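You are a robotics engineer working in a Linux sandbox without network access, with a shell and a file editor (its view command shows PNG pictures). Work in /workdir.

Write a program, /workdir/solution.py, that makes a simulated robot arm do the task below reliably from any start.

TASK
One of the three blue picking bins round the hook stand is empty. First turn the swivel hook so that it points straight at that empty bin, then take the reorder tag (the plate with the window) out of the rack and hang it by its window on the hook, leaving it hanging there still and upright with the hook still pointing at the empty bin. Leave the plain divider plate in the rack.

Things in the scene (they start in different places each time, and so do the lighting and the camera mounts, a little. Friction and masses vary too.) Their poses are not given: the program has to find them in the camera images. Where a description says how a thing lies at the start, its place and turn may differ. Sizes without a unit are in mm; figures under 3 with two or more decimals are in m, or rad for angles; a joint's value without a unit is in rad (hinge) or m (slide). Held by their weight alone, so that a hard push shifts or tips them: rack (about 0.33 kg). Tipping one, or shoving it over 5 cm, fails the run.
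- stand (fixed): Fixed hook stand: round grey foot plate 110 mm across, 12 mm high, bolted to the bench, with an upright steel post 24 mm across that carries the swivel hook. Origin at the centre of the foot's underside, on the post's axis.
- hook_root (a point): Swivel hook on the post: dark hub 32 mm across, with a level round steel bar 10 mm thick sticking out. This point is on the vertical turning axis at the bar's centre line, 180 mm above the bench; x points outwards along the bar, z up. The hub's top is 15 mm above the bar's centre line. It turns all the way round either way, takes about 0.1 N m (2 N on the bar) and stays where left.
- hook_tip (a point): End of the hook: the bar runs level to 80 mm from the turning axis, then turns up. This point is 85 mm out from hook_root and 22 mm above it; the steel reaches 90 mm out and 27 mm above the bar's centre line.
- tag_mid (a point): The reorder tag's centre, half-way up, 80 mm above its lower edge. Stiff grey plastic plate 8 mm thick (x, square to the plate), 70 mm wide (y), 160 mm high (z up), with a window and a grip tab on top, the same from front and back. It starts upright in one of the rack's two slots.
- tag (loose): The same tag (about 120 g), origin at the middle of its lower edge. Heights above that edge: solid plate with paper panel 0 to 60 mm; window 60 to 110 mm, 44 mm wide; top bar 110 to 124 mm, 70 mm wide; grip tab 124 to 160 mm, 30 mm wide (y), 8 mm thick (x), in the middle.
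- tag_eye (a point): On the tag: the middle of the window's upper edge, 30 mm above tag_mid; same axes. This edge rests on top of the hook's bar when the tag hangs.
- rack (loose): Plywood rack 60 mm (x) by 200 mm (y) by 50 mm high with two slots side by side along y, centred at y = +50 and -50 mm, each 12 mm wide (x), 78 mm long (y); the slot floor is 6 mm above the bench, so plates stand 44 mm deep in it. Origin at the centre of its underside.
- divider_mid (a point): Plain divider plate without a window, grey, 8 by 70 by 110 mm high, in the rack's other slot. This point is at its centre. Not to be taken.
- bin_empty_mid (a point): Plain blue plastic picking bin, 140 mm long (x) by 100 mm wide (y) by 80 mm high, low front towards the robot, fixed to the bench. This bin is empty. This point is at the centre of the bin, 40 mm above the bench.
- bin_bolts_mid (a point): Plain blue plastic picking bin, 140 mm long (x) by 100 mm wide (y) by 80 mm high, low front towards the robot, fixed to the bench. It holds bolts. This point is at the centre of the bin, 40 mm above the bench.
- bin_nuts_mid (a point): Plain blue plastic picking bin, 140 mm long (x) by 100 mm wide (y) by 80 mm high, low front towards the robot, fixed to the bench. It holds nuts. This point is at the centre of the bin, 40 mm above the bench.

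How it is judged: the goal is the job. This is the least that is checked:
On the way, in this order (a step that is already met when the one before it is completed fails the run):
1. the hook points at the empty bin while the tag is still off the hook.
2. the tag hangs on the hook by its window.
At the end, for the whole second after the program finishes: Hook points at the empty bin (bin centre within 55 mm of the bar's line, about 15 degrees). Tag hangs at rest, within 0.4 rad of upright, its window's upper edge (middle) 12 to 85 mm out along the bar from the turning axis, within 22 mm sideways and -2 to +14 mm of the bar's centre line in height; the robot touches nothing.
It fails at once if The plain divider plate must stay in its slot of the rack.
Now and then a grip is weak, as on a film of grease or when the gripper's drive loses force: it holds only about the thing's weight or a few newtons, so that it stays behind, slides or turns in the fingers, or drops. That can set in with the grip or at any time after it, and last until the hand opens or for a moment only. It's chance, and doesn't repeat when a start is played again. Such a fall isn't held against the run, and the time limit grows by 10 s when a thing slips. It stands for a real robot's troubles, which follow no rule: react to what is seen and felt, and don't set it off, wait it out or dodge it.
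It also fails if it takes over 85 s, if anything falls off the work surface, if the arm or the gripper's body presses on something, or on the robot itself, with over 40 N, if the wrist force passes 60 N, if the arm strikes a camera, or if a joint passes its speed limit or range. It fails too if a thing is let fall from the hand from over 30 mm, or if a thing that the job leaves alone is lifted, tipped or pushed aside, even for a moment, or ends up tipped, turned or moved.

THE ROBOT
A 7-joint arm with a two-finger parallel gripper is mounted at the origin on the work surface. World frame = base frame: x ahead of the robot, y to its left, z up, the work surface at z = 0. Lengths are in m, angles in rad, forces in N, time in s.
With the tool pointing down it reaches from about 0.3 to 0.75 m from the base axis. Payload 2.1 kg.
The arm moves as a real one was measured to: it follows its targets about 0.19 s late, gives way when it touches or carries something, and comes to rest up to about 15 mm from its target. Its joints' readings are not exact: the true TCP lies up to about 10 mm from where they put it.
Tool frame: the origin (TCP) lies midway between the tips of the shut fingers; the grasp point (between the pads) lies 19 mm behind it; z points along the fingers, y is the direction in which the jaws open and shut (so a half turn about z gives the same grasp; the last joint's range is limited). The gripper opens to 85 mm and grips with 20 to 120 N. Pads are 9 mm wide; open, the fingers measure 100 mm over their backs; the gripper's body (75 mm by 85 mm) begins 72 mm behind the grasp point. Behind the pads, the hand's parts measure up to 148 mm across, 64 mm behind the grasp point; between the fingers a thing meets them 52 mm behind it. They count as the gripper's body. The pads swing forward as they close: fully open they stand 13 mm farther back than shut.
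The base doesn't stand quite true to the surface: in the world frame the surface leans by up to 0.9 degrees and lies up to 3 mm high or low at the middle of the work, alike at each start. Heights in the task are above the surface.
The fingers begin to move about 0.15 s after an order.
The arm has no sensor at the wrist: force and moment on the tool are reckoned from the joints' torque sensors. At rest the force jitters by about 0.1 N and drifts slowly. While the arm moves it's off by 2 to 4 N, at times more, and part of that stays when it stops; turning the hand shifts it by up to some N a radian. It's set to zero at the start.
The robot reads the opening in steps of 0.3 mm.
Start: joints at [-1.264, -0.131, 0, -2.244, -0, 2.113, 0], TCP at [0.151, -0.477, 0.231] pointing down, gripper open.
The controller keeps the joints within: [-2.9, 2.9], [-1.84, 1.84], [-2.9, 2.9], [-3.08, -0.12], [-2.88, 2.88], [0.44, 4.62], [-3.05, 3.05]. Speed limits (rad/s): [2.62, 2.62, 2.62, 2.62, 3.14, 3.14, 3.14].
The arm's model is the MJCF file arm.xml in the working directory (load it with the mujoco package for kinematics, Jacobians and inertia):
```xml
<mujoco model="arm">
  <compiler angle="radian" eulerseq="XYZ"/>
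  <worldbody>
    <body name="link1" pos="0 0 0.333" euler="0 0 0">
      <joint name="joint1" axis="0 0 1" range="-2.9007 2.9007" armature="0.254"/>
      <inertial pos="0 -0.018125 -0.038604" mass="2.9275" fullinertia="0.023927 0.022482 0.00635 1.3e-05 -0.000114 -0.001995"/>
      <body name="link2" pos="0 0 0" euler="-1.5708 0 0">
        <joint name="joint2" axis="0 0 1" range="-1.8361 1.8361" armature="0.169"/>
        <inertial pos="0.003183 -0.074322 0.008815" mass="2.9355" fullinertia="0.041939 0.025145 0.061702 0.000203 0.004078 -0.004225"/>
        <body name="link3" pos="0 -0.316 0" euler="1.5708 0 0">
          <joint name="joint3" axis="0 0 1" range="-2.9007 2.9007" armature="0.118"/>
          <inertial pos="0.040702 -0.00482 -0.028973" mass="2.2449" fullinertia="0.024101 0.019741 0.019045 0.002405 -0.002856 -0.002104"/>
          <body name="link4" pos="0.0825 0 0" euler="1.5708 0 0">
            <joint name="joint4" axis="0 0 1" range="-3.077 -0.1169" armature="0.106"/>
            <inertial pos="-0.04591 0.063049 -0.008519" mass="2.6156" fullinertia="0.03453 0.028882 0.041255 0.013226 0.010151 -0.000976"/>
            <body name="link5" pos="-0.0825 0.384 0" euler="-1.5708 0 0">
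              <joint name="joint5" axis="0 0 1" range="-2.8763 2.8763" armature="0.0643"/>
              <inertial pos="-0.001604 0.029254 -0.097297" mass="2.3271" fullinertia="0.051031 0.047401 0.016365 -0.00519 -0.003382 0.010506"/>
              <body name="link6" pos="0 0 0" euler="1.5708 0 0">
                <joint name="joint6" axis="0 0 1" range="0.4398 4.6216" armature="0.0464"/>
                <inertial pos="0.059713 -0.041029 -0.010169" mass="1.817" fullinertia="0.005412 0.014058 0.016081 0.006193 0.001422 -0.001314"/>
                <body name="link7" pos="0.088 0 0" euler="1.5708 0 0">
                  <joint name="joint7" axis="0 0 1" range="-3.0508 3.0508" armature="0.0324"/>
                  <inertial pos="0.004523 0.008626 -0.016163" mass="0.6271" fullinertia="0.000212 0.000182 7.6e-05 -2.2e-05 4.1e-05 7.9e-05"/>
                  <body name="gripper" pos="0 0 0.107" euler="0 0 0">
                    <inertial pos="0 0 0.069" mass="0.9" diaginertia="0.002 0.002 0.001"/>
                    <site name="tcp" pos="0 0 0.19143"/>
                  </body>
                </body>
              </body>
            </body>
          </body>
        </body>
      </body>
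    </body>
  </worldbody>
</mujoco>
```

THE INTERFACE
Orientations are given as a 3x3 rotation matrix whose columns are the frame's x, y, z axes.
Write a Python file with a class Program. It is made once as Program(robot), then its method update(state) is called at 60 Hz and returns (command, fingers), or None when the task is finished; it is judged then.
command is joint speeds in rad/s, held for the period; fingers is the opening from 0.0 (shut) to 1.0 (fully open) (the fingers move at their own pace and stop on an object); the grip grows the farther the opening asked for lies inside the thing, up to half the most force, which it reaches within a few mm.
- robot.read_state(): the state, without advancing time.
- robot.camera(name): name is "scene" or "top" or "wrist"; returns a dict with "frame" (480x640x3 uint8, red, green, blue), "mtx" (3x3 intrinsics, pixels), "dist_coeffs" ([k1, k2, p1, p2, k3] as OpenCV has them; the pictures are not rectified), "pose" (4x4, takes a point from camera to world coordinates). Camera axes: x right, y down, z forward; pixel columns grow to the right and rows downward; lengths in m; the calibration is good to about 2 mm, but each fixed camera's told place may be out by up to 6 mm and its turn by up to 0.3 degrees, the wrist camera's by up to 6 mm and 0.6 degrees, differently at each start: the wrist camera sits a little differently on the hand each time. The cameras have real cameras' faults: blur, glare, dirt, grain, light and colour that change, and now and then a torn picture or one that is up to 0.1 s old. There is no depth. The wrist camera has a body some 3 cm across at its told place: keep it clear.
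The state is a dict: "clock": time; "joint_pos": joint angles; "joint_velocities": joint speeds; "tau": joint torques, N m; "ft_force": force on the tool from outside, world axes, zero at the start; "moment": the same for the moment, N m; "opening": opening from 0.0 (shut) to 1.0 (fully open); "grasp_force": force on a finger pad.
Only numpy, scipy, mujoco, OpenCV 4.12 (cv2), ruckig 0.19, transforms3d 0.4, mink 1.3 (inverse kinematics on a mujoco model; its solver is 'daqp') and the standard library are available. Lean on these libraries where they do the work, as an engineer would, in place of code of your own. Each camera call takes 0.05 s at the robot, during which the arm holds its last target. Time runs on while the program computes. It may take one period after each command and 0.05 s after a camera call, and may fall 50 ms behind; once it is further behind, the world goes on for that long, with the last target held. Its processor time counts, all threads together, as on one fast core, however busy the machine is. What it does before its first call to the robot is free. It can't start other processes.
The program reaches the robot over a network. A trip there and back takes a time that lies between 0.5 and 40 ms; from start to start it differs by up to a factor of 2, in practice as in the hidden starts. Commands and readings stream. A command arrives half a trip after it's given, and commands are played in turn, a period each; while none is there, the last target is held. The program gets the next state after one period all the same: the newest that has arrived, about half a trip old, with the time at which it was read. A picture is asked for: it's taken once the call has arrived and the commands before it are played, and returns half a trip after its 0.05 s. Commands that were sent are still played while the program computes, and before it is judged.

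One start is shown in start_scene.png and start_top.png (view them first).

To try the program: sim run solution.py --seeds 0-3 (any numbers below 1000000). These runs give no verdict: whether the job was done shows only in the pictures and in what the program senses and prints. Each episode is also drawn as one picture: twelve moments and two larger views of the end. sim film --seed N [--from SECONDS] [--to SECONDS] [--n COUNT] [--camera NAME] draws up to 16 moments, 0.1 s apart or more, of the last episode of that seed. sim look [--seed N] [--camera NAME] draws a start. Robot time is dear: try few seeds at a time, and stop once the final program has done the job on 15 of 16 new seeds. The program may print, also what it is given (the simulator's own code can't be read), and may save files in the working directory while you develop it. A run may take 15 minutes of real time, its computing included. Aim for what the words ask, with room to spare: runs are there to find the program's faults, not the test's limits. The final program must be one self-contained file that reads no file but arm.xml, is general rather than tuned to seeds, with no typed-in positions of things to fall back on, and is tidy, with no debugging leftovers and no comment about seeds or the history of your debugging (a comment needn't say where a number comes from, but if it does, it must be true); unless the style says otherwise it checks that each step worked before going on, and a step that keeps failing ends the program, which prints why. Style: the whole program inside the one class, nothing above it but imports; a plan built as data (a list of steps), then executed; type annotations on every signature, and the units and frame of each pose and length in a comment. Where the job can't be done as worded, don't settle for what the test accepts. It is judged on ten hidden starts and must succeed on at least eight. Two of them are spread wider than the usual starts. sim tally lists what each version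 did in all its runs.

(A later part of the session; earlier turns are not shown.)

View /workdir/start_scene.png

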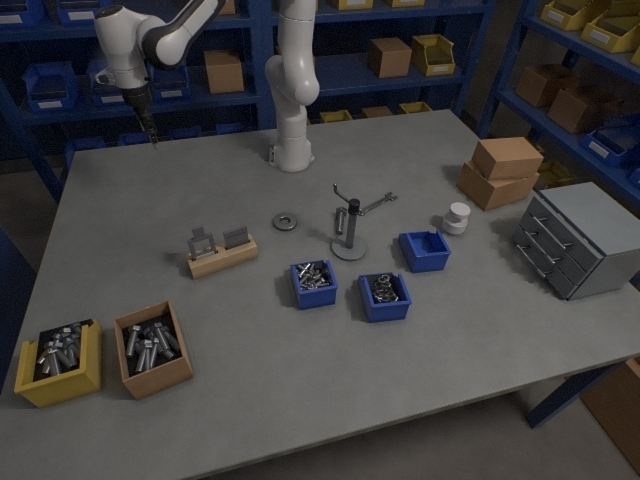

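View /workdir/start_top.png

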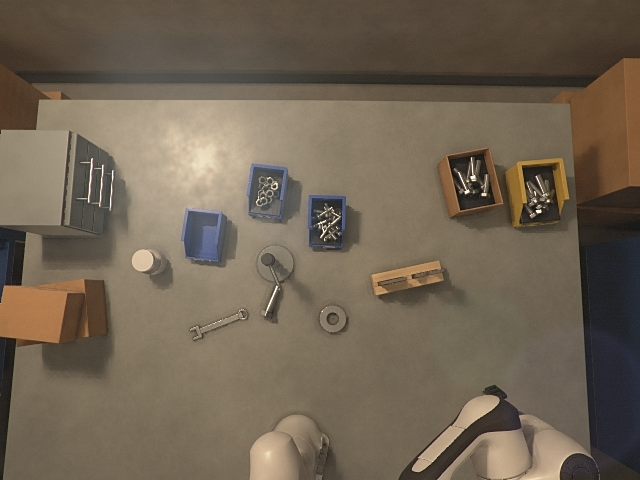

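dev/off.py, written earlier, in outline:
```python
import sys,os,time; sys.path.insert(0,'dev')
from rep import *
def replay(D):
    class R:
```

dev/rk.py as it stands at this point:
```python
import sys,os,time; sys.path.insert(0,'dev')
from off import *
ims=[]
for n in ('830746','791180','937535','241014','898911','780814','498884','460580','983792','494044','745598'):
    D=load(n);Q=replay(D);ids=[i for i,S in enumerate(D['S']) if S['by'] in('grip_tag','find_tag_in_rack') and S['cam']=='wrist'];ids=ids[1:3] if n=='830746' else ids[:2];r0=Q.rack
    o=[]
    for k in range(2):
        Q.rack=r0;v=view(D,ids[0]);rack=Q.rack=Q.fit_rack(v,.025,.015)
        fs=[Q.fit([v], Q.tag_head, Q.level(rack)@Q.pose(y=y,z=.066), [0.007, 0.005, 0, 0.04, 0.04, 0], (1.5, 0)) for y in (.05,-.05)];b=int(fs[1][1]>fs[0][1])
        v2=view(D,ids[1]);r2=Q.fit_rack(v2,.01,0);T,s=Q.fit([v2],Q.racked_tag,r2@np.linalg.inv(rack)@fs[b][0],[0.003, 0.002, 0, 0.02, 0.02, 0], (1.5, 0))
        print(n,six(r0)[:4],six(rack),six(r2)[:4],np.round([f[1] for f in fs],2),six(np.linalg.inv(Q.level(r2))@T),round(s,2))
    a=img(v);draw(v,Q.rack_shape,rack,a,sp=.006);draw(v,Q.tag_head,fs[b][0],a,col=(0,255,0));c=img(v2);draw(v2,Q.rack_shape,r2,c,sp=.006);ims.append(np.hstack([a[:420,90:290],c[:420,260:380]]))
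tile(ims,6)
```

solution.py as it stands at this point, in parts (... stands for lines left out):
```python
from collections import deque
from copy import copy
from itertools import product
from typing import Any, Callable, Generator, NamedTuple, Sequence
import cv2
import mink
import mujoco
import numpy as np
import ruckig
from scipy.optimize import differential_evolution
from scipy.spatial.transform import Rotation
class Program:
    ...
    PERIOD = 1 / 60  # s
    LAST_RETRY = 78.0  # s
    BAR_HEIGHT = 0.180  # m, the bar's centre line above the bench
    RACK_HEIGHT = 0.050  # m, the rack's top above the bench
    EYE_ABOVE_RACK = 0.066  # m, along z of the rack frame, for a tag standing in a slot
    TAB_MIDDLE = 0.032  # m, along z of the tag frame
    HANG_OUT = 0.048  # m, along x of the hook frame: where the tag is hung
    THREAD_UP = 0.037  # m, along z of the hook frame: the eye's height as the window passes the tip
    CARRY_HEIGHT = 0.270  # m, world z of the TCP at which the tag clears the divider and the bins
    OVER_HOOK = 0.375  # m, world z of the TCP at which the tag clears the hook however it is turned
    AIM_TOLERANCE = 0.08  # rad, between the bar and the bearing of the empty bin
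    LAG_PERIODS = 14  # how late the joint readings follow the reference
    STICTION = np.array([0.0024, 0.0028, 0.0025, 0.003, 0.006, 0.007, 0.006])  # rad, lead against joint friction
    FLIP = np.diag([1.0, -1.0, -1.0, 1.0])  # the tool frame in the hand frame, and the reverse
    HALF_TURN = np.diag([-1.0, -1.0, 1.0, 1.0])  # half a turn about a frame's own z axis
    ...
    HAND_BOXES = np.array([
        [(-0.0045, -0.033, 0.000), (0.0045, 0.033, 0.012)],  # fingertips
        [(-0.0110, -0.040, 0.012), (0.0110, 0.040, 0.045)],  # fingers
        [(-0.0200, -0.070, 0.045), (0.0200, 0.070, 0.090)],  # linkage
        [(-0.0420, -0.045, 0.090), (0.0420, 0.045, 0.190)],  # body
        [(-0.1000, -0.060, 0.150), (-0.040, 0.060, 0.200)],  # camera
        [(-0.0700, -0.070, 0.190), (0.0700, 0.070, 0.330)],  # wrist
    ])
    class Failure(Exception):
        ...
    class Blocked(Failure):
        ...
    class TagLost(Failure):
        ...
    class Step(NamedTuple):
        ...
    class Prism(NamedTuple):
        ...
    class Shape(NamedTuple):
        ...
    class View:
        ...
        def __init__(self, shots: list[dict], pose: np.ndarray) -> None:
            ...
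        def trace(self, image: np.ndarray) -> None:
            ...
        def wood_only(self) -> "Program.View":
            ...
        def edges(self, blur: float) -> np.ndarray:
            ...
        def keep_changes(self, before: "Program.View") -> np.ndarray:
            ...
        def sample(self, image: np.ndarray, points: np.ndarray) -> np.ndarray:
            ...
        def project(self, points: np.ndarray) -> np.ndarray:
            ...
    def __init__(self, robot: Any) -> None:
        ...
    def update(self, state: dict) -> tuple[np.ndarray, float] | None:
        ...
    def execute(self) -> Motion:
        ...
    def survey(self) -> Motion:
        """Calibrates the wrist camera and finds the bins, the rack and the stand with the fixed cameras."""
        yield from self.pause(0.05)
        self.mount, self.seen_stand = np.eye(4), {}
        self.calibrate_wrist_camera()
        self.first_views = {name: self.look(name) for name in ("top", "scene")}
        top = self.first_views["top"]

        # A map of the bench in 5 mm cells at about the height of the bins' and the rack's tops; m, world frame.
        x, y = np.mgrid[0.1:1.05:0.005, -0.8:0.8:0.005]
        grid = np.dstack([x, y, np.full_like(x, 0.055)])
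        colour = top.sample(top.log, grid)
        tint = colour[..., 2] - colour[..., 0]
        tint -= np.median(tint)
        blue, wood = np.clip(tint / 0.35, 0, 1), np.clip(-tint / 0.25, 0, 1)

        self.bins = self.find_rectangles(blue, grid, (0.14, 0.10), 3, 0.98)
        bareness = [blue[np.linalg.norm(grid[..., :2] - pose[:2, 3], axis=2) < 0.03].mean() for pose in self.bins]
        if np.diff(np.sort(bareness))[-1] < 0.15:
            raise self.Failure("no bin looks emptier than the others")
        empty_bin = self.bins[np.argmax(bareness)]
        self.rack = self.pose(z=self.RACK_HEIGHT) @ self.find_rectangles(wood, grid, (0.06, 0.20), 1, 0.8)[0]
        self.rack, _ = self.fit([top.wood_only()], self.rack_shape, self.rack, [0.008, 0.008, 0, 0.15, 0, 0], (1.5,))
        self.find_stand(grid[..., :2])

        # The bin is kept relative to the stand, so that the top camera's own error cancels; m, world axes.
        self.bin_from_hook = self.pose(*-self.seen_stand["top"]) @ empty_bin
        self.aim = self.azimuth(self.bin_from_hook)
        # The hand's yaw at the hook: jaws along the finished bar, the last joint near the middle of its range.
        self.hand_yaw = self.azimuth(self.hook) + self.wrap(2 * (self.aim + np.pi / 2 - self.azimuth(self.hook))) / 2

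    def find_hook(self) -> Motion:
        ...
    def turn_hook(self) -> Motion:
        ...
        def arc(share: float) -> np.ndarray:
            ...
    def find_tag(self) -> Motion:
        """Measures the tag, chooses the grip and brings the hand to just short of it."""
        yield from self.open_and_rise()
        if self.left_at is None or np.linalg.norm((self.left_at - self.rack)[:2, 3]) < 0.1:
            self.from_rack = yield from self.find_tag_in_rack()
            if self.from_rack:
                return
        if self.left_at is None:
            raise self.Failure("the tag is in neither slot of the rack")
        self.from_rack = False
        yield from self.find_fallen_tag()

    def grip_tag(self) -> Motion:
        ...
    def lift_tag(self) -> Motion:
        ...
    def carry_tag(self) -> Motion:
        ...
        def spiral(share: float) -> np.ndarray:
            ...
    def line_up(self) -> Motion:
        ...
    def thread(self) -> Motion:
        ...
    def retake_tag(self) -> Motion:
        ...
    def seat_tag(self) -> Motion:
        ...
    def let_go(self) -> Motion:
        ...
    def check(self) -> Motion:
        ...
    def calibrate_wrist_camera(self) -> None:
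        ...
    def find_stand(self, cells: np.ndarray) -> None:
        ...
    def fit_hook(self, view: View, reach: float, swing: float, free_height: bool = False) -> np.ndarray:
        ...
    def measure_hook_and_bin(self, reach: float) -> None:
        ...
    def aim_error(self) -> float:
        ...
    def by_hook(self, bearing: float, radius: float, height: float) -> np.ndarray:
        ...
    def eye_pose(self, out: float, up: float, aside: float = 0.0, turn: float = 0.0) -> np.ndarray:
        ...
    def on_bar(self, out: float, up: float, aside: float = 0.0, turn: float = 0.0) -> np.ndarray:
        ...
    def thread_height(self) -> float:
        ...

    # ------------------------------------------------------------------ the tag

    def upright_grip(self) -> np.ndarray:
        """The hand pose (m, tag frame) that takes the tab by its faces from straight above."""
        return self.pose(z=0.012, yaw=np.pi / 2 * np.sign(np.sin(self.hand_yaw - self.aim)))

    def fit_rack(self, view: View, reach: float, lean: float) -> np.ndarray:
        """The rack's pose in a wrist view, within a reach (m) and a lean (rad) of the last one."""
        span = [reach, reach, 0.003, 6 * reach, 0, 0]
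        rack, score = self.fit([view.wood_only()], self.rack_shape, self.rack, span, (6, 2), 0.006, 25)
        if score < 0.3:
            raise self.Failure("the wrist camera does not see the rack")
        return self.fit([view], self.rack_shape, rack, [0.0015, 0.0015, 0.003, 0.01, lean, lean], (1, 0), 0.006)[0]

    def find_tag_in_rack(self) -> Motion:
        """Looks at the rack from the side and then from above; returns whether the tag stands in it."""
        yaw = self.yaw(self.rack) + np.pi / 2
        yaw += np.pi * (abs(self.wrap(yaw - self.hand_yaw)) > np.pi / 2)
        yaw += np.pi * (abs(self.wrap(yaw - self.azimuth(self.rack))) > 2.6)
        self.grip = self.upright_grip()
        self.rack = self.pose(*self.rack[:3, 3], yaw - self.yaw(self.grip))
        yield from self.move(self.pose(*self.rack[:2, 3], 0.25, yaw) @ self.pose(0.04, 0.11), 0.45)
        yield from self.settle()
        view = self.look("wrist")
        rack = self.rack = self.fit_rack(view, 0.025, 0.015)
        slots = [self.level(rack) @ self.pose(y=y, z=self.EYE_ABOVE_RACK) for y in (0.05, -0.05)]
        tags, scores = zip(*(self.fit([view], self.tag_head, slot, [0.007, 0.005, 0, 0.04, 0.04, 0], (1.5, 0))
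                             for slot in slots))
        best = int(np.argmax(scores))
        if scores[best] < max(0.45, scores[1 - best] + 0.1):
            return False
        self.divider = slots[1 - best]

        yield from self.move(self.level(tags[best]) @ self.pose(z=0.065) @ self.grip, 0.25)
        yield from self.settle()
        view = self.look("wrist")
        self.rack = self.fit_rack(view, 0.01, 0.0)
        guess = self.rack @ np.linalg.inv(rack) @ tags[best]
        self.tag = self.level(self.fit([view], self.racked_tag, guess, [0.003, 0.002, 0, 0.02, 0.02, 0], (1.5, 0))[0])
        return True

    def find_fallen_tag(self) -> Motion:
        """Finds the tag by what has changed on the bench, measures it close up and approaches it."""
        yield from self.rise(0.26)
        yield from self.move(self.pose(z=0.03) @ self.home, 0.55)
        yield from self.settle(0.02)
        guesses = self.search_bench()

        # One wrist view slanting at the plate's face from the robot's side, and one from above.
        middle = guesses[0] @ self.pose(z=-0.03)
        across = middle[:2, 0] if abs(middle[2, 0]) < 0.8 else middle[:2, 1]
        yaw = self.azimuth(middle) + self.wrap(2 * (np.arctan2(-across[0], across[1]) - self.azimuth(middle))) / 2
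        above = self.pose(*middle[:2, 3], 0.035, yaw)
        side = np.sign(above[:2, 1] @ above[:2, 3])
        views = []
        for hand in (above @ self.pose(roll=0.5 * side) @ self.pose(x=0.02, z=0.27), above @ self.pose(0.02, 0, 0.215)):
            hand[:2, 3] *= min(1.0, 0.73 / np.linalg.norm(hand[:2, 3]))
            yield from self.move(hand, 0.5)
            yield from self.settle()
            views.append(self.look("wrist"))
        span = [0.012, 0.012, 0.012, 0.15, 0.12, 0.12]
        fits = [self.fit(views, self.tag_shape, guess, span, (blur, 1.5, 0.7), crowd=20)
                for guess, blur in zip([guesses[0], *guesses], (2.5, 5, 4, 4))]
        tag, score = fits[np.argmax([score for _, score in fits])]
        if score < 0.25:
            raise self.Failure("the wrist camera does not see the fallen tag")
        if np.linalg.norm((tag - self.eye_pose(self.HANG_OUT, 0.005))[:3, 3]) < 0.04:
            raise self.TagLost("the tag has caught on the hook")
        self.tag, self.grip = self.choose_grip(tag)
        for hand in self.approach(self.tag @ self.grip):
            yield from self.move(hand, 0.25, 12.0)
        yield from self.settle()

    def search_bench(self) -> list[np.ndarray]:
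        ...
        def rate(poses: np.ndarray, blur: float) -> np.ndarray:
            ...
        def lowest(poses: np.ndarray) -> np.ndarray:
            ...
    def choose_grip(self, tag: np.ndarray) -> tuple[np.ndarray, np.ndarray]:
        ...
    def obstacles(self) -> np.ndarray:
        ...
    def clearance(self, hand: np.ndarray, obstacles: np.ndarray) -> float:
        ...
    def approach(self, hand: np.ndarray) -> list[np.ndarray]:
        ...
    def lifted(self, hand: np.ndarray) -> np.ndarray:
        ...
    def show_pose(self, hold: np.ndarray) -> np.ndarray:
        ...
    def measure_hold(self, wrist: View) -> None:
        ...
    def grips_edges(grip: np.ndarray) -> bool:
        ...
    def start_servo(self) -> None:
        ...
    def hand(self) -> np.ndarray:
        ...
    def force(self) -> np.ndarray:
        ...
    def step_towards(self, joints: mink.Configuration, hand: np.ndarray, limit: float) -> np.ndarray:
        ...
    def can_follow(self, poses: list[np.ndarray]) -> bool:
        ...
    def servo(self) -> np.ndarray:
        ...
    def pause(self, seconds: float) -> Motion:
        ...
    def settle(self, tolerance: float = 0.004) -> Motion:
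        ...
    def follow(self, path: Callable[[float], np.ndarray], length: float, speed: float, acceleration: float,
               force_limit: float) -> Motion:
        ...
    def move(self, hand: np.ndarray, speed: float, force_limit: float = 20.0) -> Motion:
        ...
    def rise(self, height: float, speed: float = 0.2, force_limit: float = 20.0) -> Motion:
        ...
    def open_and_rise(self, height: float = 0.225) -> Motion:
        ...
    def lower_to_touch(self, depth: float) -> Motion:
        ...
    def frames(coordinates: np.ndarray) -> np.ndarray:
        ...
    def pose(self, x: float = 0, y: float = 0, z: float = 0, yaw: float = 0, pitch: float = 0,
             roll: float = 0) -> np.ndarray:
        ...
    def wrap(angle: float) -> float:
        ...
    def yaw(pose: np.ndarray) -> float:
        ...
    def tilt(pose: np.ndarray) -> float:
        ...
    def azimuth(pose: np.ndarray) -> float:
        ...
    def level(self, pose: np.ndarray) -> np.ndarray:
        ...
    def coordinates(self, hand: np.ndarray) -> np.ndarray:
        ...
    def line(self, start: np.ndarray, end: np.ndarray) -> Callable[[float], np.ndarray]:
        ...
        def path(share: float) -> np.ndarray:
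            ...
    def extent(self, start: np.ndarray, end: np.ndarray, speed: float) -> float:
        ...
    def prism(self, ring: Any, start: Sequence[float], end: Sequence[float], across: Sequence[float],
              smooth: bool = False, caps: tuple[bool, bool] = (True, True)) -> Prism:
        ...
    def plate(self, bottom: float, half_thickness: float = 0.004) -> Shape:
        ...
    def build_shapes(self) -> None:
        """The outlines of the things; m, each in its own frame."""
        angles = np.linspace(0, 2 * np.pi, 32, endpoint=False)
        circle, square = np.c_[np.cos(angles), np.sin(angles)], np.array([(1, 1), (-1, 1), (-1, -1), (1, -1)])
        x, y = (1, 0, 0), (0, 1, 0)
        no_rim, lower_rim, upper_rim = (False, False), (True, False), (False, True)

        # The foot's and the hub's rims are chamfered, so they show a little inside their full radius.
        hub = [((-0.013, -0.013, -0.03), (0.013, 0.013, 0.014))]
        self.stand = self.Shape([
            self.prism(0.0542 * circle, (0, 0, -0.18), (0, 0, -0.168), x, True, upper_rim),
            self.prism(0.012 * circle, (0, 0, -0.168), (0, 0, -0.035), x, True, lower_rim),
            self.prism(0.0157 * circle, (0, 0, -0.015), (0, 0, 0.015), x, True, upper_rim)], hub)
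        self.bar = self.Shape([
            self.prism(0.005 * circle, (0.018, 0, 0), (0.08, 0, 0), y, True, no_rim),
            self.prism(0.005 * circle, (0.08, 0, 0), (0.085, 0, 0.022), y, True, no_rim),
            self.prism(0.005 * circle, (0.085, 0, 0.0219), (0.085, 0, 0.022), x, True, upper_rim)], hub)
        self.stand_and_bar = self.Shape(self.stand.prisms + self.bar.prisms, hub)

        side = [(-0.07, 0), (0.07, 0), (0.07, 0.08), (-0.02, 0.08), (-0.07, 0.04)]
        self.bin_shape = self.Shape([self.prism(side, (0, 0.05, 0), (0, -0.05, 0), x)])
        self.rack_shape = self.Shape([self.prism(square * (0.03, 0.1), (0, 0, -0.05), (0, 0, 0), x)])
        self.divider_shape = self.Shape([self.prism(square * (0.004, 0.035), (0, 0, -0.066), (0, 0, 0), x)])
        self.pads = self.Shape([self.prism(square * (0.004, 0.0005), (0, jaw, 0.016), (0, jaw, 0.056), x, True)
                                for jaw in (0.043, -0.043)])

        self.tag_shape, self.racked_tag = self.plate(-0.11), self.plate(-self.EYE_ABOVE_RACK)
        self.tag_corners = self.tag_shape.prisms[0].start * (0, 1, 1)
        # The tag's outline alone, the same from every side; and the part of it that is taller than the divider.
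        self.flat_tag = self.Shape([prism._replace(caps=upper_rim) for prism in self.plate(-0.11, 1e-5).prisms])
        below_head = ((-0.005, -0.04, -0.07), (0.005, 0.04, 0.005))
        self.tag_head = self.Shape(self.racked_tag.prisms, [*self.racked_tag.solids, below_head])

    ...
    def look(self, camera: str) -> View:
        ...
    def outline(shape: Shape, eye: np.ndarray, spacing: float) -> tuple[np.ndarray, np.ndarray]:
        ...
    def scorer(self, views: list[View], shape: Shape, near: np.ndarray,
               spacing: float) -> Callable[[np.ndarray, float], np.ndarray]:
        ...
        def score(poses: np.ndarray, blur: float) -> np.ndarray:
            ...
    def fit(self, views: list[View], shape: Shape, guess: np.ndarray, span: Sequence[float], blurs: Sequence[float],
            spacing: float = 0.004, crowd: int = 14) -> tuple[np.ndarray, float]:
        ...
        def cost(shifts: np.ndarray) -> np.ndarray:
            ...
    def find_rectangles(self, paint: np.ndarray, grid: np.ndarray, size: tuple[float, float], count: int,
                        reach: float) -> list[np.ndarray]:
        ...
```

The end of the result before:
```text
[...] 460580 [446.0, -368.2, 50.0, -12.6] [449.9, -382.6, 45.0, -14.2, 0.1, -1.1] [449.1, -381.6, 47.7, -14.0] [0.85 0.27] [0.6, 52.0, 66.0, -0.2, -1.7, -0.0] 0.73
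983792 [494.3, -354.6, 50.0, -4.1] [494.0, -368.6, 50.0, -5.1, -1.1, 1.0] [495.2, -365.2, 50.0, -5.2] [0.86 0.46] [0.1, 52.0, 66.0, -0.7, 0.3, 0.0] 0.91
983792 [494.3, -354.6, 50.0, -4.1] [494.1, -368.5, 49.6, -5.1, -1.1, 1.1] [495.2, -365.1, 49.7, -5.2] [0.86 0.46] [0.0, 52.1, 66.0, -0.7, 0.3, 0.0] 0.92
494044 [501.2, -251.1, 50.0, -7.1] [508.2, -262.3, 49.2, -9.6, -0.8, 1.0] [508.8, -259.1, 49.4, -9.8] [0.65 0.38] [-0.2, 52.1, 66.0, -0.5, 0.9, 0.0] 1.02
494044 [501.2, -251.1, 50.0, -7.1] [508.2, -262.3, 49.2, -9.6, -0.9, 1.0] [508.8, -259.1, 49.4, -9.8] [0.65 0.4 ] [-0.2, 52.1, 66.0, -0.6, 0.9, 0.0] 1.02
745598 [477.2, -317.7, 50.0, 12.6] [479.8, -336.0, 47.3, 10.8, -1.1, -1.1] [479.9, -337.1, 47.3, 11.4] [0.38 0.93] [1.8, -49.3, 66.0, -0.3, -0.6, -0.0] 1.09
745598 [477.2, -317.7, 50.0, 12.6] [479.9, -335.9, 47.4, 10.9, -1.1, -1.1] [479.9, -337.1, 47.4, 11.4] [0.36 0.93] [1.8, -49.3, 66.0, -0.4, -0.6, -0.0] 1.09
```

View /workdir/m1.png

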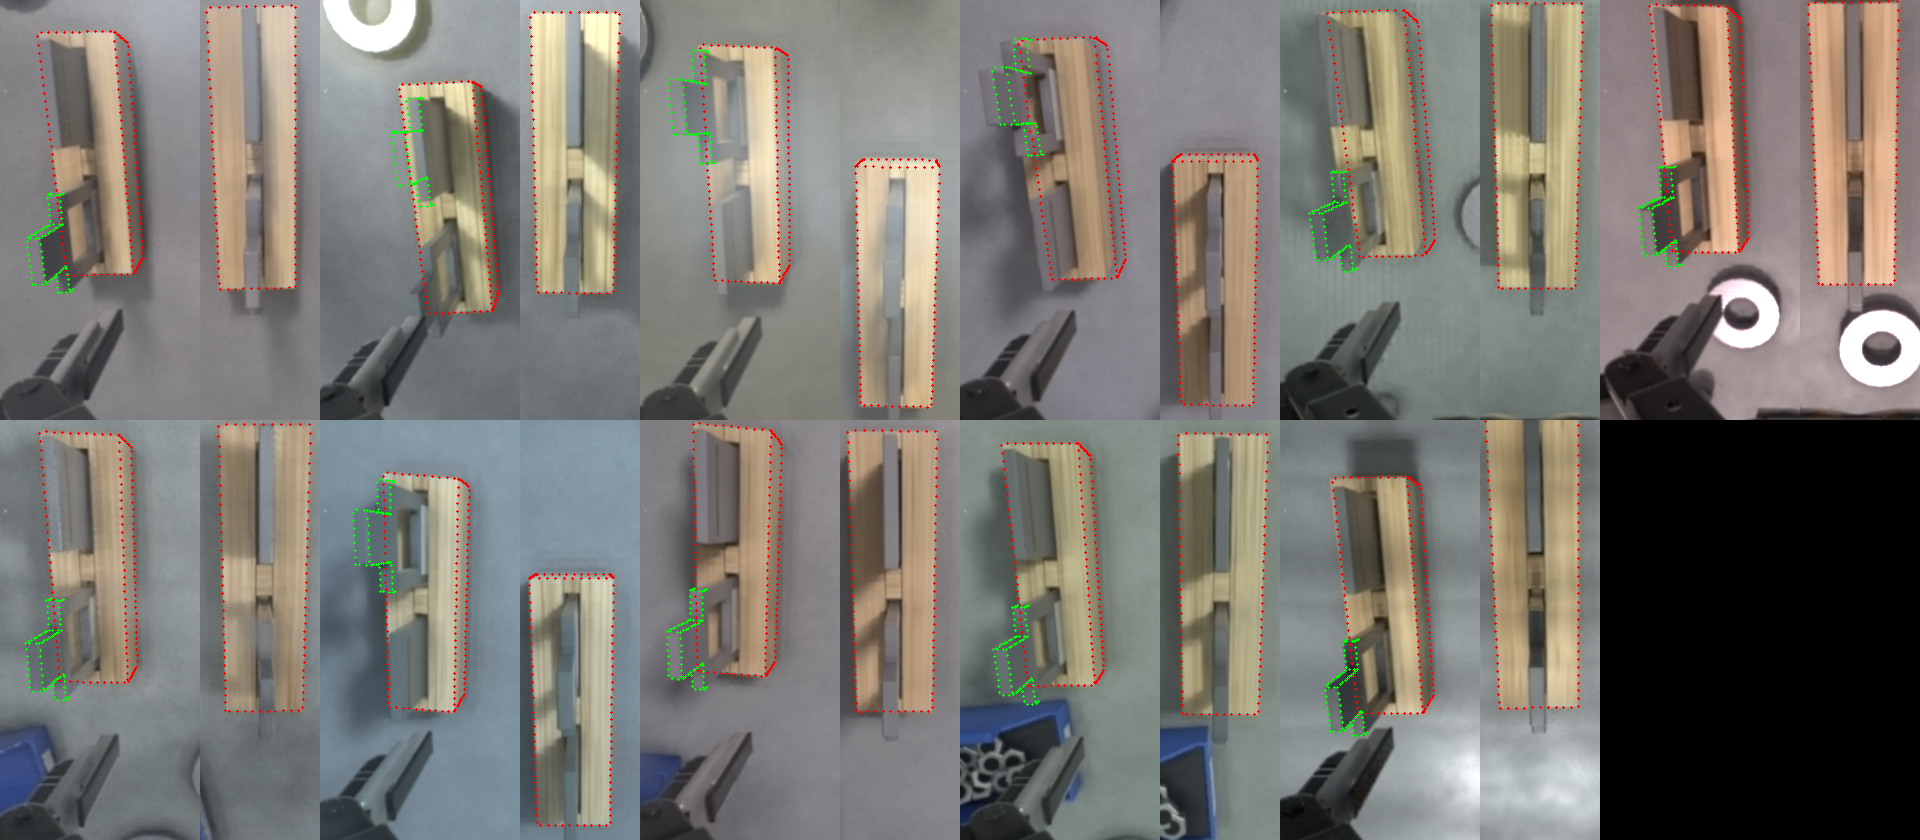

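```bash
cd /workdir; python3 - <<'E'
s=open('solution.py').read()
def sub(a,b,new):
    global s
    i=s.index(a);j=s.index(b,i);s=s[:i]+new+s[j:]
def rep(a,b):
    global s
    assert a in s,a; s=s.replace(a,b)
sub("    def fit_rack","    def find_tag_in_rack",'''    def fit_rack(self, view: View, span: Sequence[float], blurs: Sequence[float]) -> np.ndarray:
        """The rack's pose in a view, by its colour first; span and blurs as for fit."""
        rack, score = self.fit([view.wood_only()], self.rack_silhouette, self.rack, span, blurs, 0.006, 25)
        if score < 0.25:
            raise self.Failure("the rack is not to be seen")
        return self.fit([view], self.rack_shape, rack, [0.0015, 0.0015, span[2], 0.01, 0, 0], (1, 0), 0.006)[0]

    def slots(self, rack: np.ndarray) -> list[np.ndarray]:
        """The poses of a tag standing in either slot."""
        return [rack @ self.pose(y=y, z=self.EYE_ABOVE_RACK) for y in (0.05, -0.05)]

    def rate_slots(self, view: View, shape: Shape, rack: np.ndarray) -> np.ndarray:
        """How well a part of the tag matches in either slot."""
        span = [0.005, 0.005, 0, 0.04, 0.04, 0]
        return np.array([self.fit([view], shape, slot, span, (1.5, 0), 0.003)[1] for slot in self.slots(rack)])

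''')
sub("        rack = self.rack = self.fit_rack","    def find_fallen_tag",'''        self.rack = self.fit_rack(view, [0.03, 0.03, 0, 0.12, 0, 0], (6, 2))
        scores = self.rate_slots(view, self.tag_head, self.rack)
        if self.left_at is None:
            scene = self.first_views["scene"]
            rack = self.fit_rack(scene, [0.03, 0.03, 0, 0.06, 0, 0], (3, 1))
            scores = (scores + self.rate_slots(scene, self.racked_tag, rack)) / 2
        slot = int(np.argmax(scores))
        if scores[slot] < max(0.4 if self.left_at is None else 0.55, scores[1 - slot] + 0.08):
            return False
        self.divider = self.slots(self.rack)[1 - slot]

        yield from self.move(self.slots(self.rack)[slot] @ self.pose(z=0.065) @ self.grip, 0.25)
        yield from self.settle()
        view = self.look("wrist")
        self.rack = self.fit_rack(view, [0.015, 0.015, 0.003, 0.05, 0, 0], (5, 2))
        span = [0.005, 0.004, 0, 0.02, 0.04, 0]
        self.tag = self.level(self.fit([view], self.racked_tag, self.slots(self.rack)[slot], span, (1.5, 0))[0])
        return True

''')
rep('''self.rack, _ = self.fit([top.wood_only()], self.rack_shape, self.rack, [0.008, 0.008, 0, 0.15, 0, 0], (1.5,))''','''self.rack = self.fit_rack(top, [0.008, 0.008, 0, 0.15, 0, 0], (1.5,))''')
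rep('''        self.divider_shape =''','''        self.rack_silhouette = self.Shape([self.prism(square * (0.03, 0.025), (0, -0.1, -0.025), (0, 0.1, -0.025), x, True)])
        self.divider_shape =''')
open('solution.py','w').write(s)
E
cat > dev/rk.py <<'E'
import sys,os,time; sys.path.insert(0,'dev')
from off import *
for n in ('830746','791180','937535','241014','898911','780814','498884','460580','983792','494044','745598'):
    D=load(n);Q=replay(D);ids=[i for i,S in enumerate(D['S']) if S['by'] in('grip_tag','find_tag_in_rack') and S['cam']=='wrist'];ids=ids[1:3] if n=='830746' else ids[:2];r0=Q.rack
    for k in range(2):
        Q.rack=r0;v=view(D,ids[0]);rack=Q.rack=Q.fit_rack(v,[0.03, 0.03, 0, 0.12, 0, 0], (6, 2));a=Q.rate_slots(v,Q.tag_head,rack);sc=Q.first_views['scene'];b=Q.rate_slots(sc,Q.racked_tag,Q.fit_rack(sc,[0.03, 0.03, 0, 0.06, 0, 0], (3, 1)));j=np.argmax(a+b)
        v2=view(D,ids[1]);r2=Q.fit_rack(v2,[0.015, 0.015, 0.003, 0.05, 0, 0], (5, 2));T,s=Q.fit([v2],Q.racked_tag,Q.slots(r2)[j],[0.005, 0.004, 0, 0.02, 0.04, 0], (1.5, 0))
        print(n,six(rack)[:4],six(r2)[:4],a.round(2),b.round(2),six(np.linalg.inv(Q.level(r2))@T),round(s,2))
E
OMP_NUM_THREADS=1 timeout 300 python3 dev/rk.py
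```

```text
830746 [442.3, -249.5, 50.0, 10.4] [447.0, -249.8, 50.3, 6.9] [0.08 0.73] [0.46 0.89] [-0.3, -49.5, 66.0, -0.8, -0.3, -0.0] 0.81
830746 [442.3, -249.5, 50.0, 10.5] [447.0, -249.8, 50.3, 6.8] [0.08 0.73] [0.46 0.89] [-0.2, -49.5, 66.0, -0.8, -0.3, -0.0] 0.81
791180 [415.3, -265.7, 50.0, -7.5] [415.0, -265.8, 50.3, -7.4] [0.5  0.49] [0.46 0.87] [1.2, -49.1, 66.0, -0.8, -1.1, -0.0] 0.73
791180 [415.3, -265.7, 50.0, -7.5] [415.0, -265.9, 50.4, -7.4] [0.5  0.49] [0.46 0.87] [0.3, -49.0, 66.0, -0.8, -0.1, -0.0] 0.73
937535 [456.0, -220.3, 50.0, -1.6] [464.3, -221.6, 50.0, -1.2] [0.47 0.13] [0.77 0.35] [0.9, 51.8, 66.0, -0.2, -1.3, -0.0] 0.67
937535 [456.0, -220.4, 50.0, -1.6] [464.3, -221.7, 50.0, -1.2] [0.47 0.14] [0.77 0.38] [1.1, 51.2, 66.0, -0.5, -0.9, 0.0] 0.69
241014 [487.6, -300.9, 50.0, 12.0] [486.5, -299.3, 52.7, 12.4] [0.95 0.26] [0.74 0.29] [1.7, 51.1, 66.0, 0.5, -0.5, 0.0] 0.91
241014 [487.6, -300.9, 50.0, 12.0] [486.5, -299.3, 52.8, 12.4] [0.95 0.26] [0.74 0.28] [2.0, 50.9, 66.0, 1.0, -0.1, -0.0] 0.91
898911 [439.8, -188.1, 50.0, 11.6] [440.3, -184.8, 50.0, 11.8] [0.76 0.28] [0.79 0.45] [-0.1, 49.9, 66.0, -0.2, -0.2, 0.0] 0.86
898911 [439.8, -188.1, 50.0, 11.6] [440.3, -184.8, 50.0, 11.8] [0.76 0.28] [0.79 0.45] [-0.1, 49.9, 66.0, -0.2, -0.3, 0.0] 0.87
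780814 [403.3, -250.7, 50.0, 9.6] [404.0, -246.4, 50.0, 9.4] [0.93 0.37] [0.86 0.44] [-0.4, 51.2, 66.0, -1.1, 0.4, 0.0] 0.99
780814 [403.3, -250.7, 50.0, 9.6] [404.0, -246.3, 50.0, 9.4] [0.93 0.37] [0.86 0.44] [-0.4, 51.1, 66.0, -1.1, 0.3, 0.0] 0.99
498884 [503.2, -306.3, 50.0, -11.6] [503.0, -303.6, 49.4, -11.9] [0.7  0.32] [0.86 0.45] [-0.2, 51.3, 66.0, 0.1, -0.3, 0.0] 0.7
498884 [503.2, -306.3, 50.0, -11.6] [503.0, -303.5, 49.6, -11.9] [0.7  0.32] [0.86 0.45] [0.0, 51.2, 66.0, -0.0, -0.4, 0.0] 0.76
460580 [450.7, -383.1, 50.0, -14.3] [449.4, -380.9, 50.0, -14.1] [0.68 0.27] [0.74 0.29] [1.3, 52.0, 66.0, -0.1, -1.1, -0.0] 0.74
460580 [450.8, -383.1, 50.0, -14.3] [449.3, -380.9, 50.0, -14.1] [0.68 0.26] [0.74 0.29] [0.7, 52.2, 66.0, -0.3, -1.8, -0.0] 0.74
983792 [494.0, -368.2, 50.0, -5.3] [495.3, -364.6, 50.0, -5.2] [0.85 0.52] [0.87 0.44] [-0.0, 51.4, 66.0, -0.6, -0.0, 0.0] 0.99
983792 [494.0, -368.2, 50.0, -5.3] [495.3, -364.6, 50.0, -5.2] [0.85 0.52] [0.87 0.44] [0.0, 51.4, 66.0, -0.7, -0.0, 0.0] 0.99
494044 [508.1, -261.8, 50.0, -9.8] [508.9, -258.6, 49.6, -9.8] [0.64 0.42] [0.91 0.48] [-0.4, 51.5, 66.0, -0.2, 1.1, 0.0] 1.03
494044 [508.1, -261.8, 50.0, -9.8] [508.9, -258.6, 49.6, -9.8] [0.64 0.42] [0.91 0.48] [-0.5, 51.5, 66.0, -0.2, 1.1, 0.0] 1.03
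745598 [480.1, -336.4, 50.0, 11.0] [480.1, -336.9, 49.9, 11.3] [0.37 0.84] [0.45 0.91] [1.6, -48.9, 66.0, -0.3, -0.6, 0.0] 1.12
745598 [480.1, -336.3, 50.0, 10.9] [480.1, -336.9, 49.8, 11.3] [0.37 0.84] [0.45 0.91] [1.6, -49.0, 66.0, -0.3, -0.6, 0.0] 1.12
```

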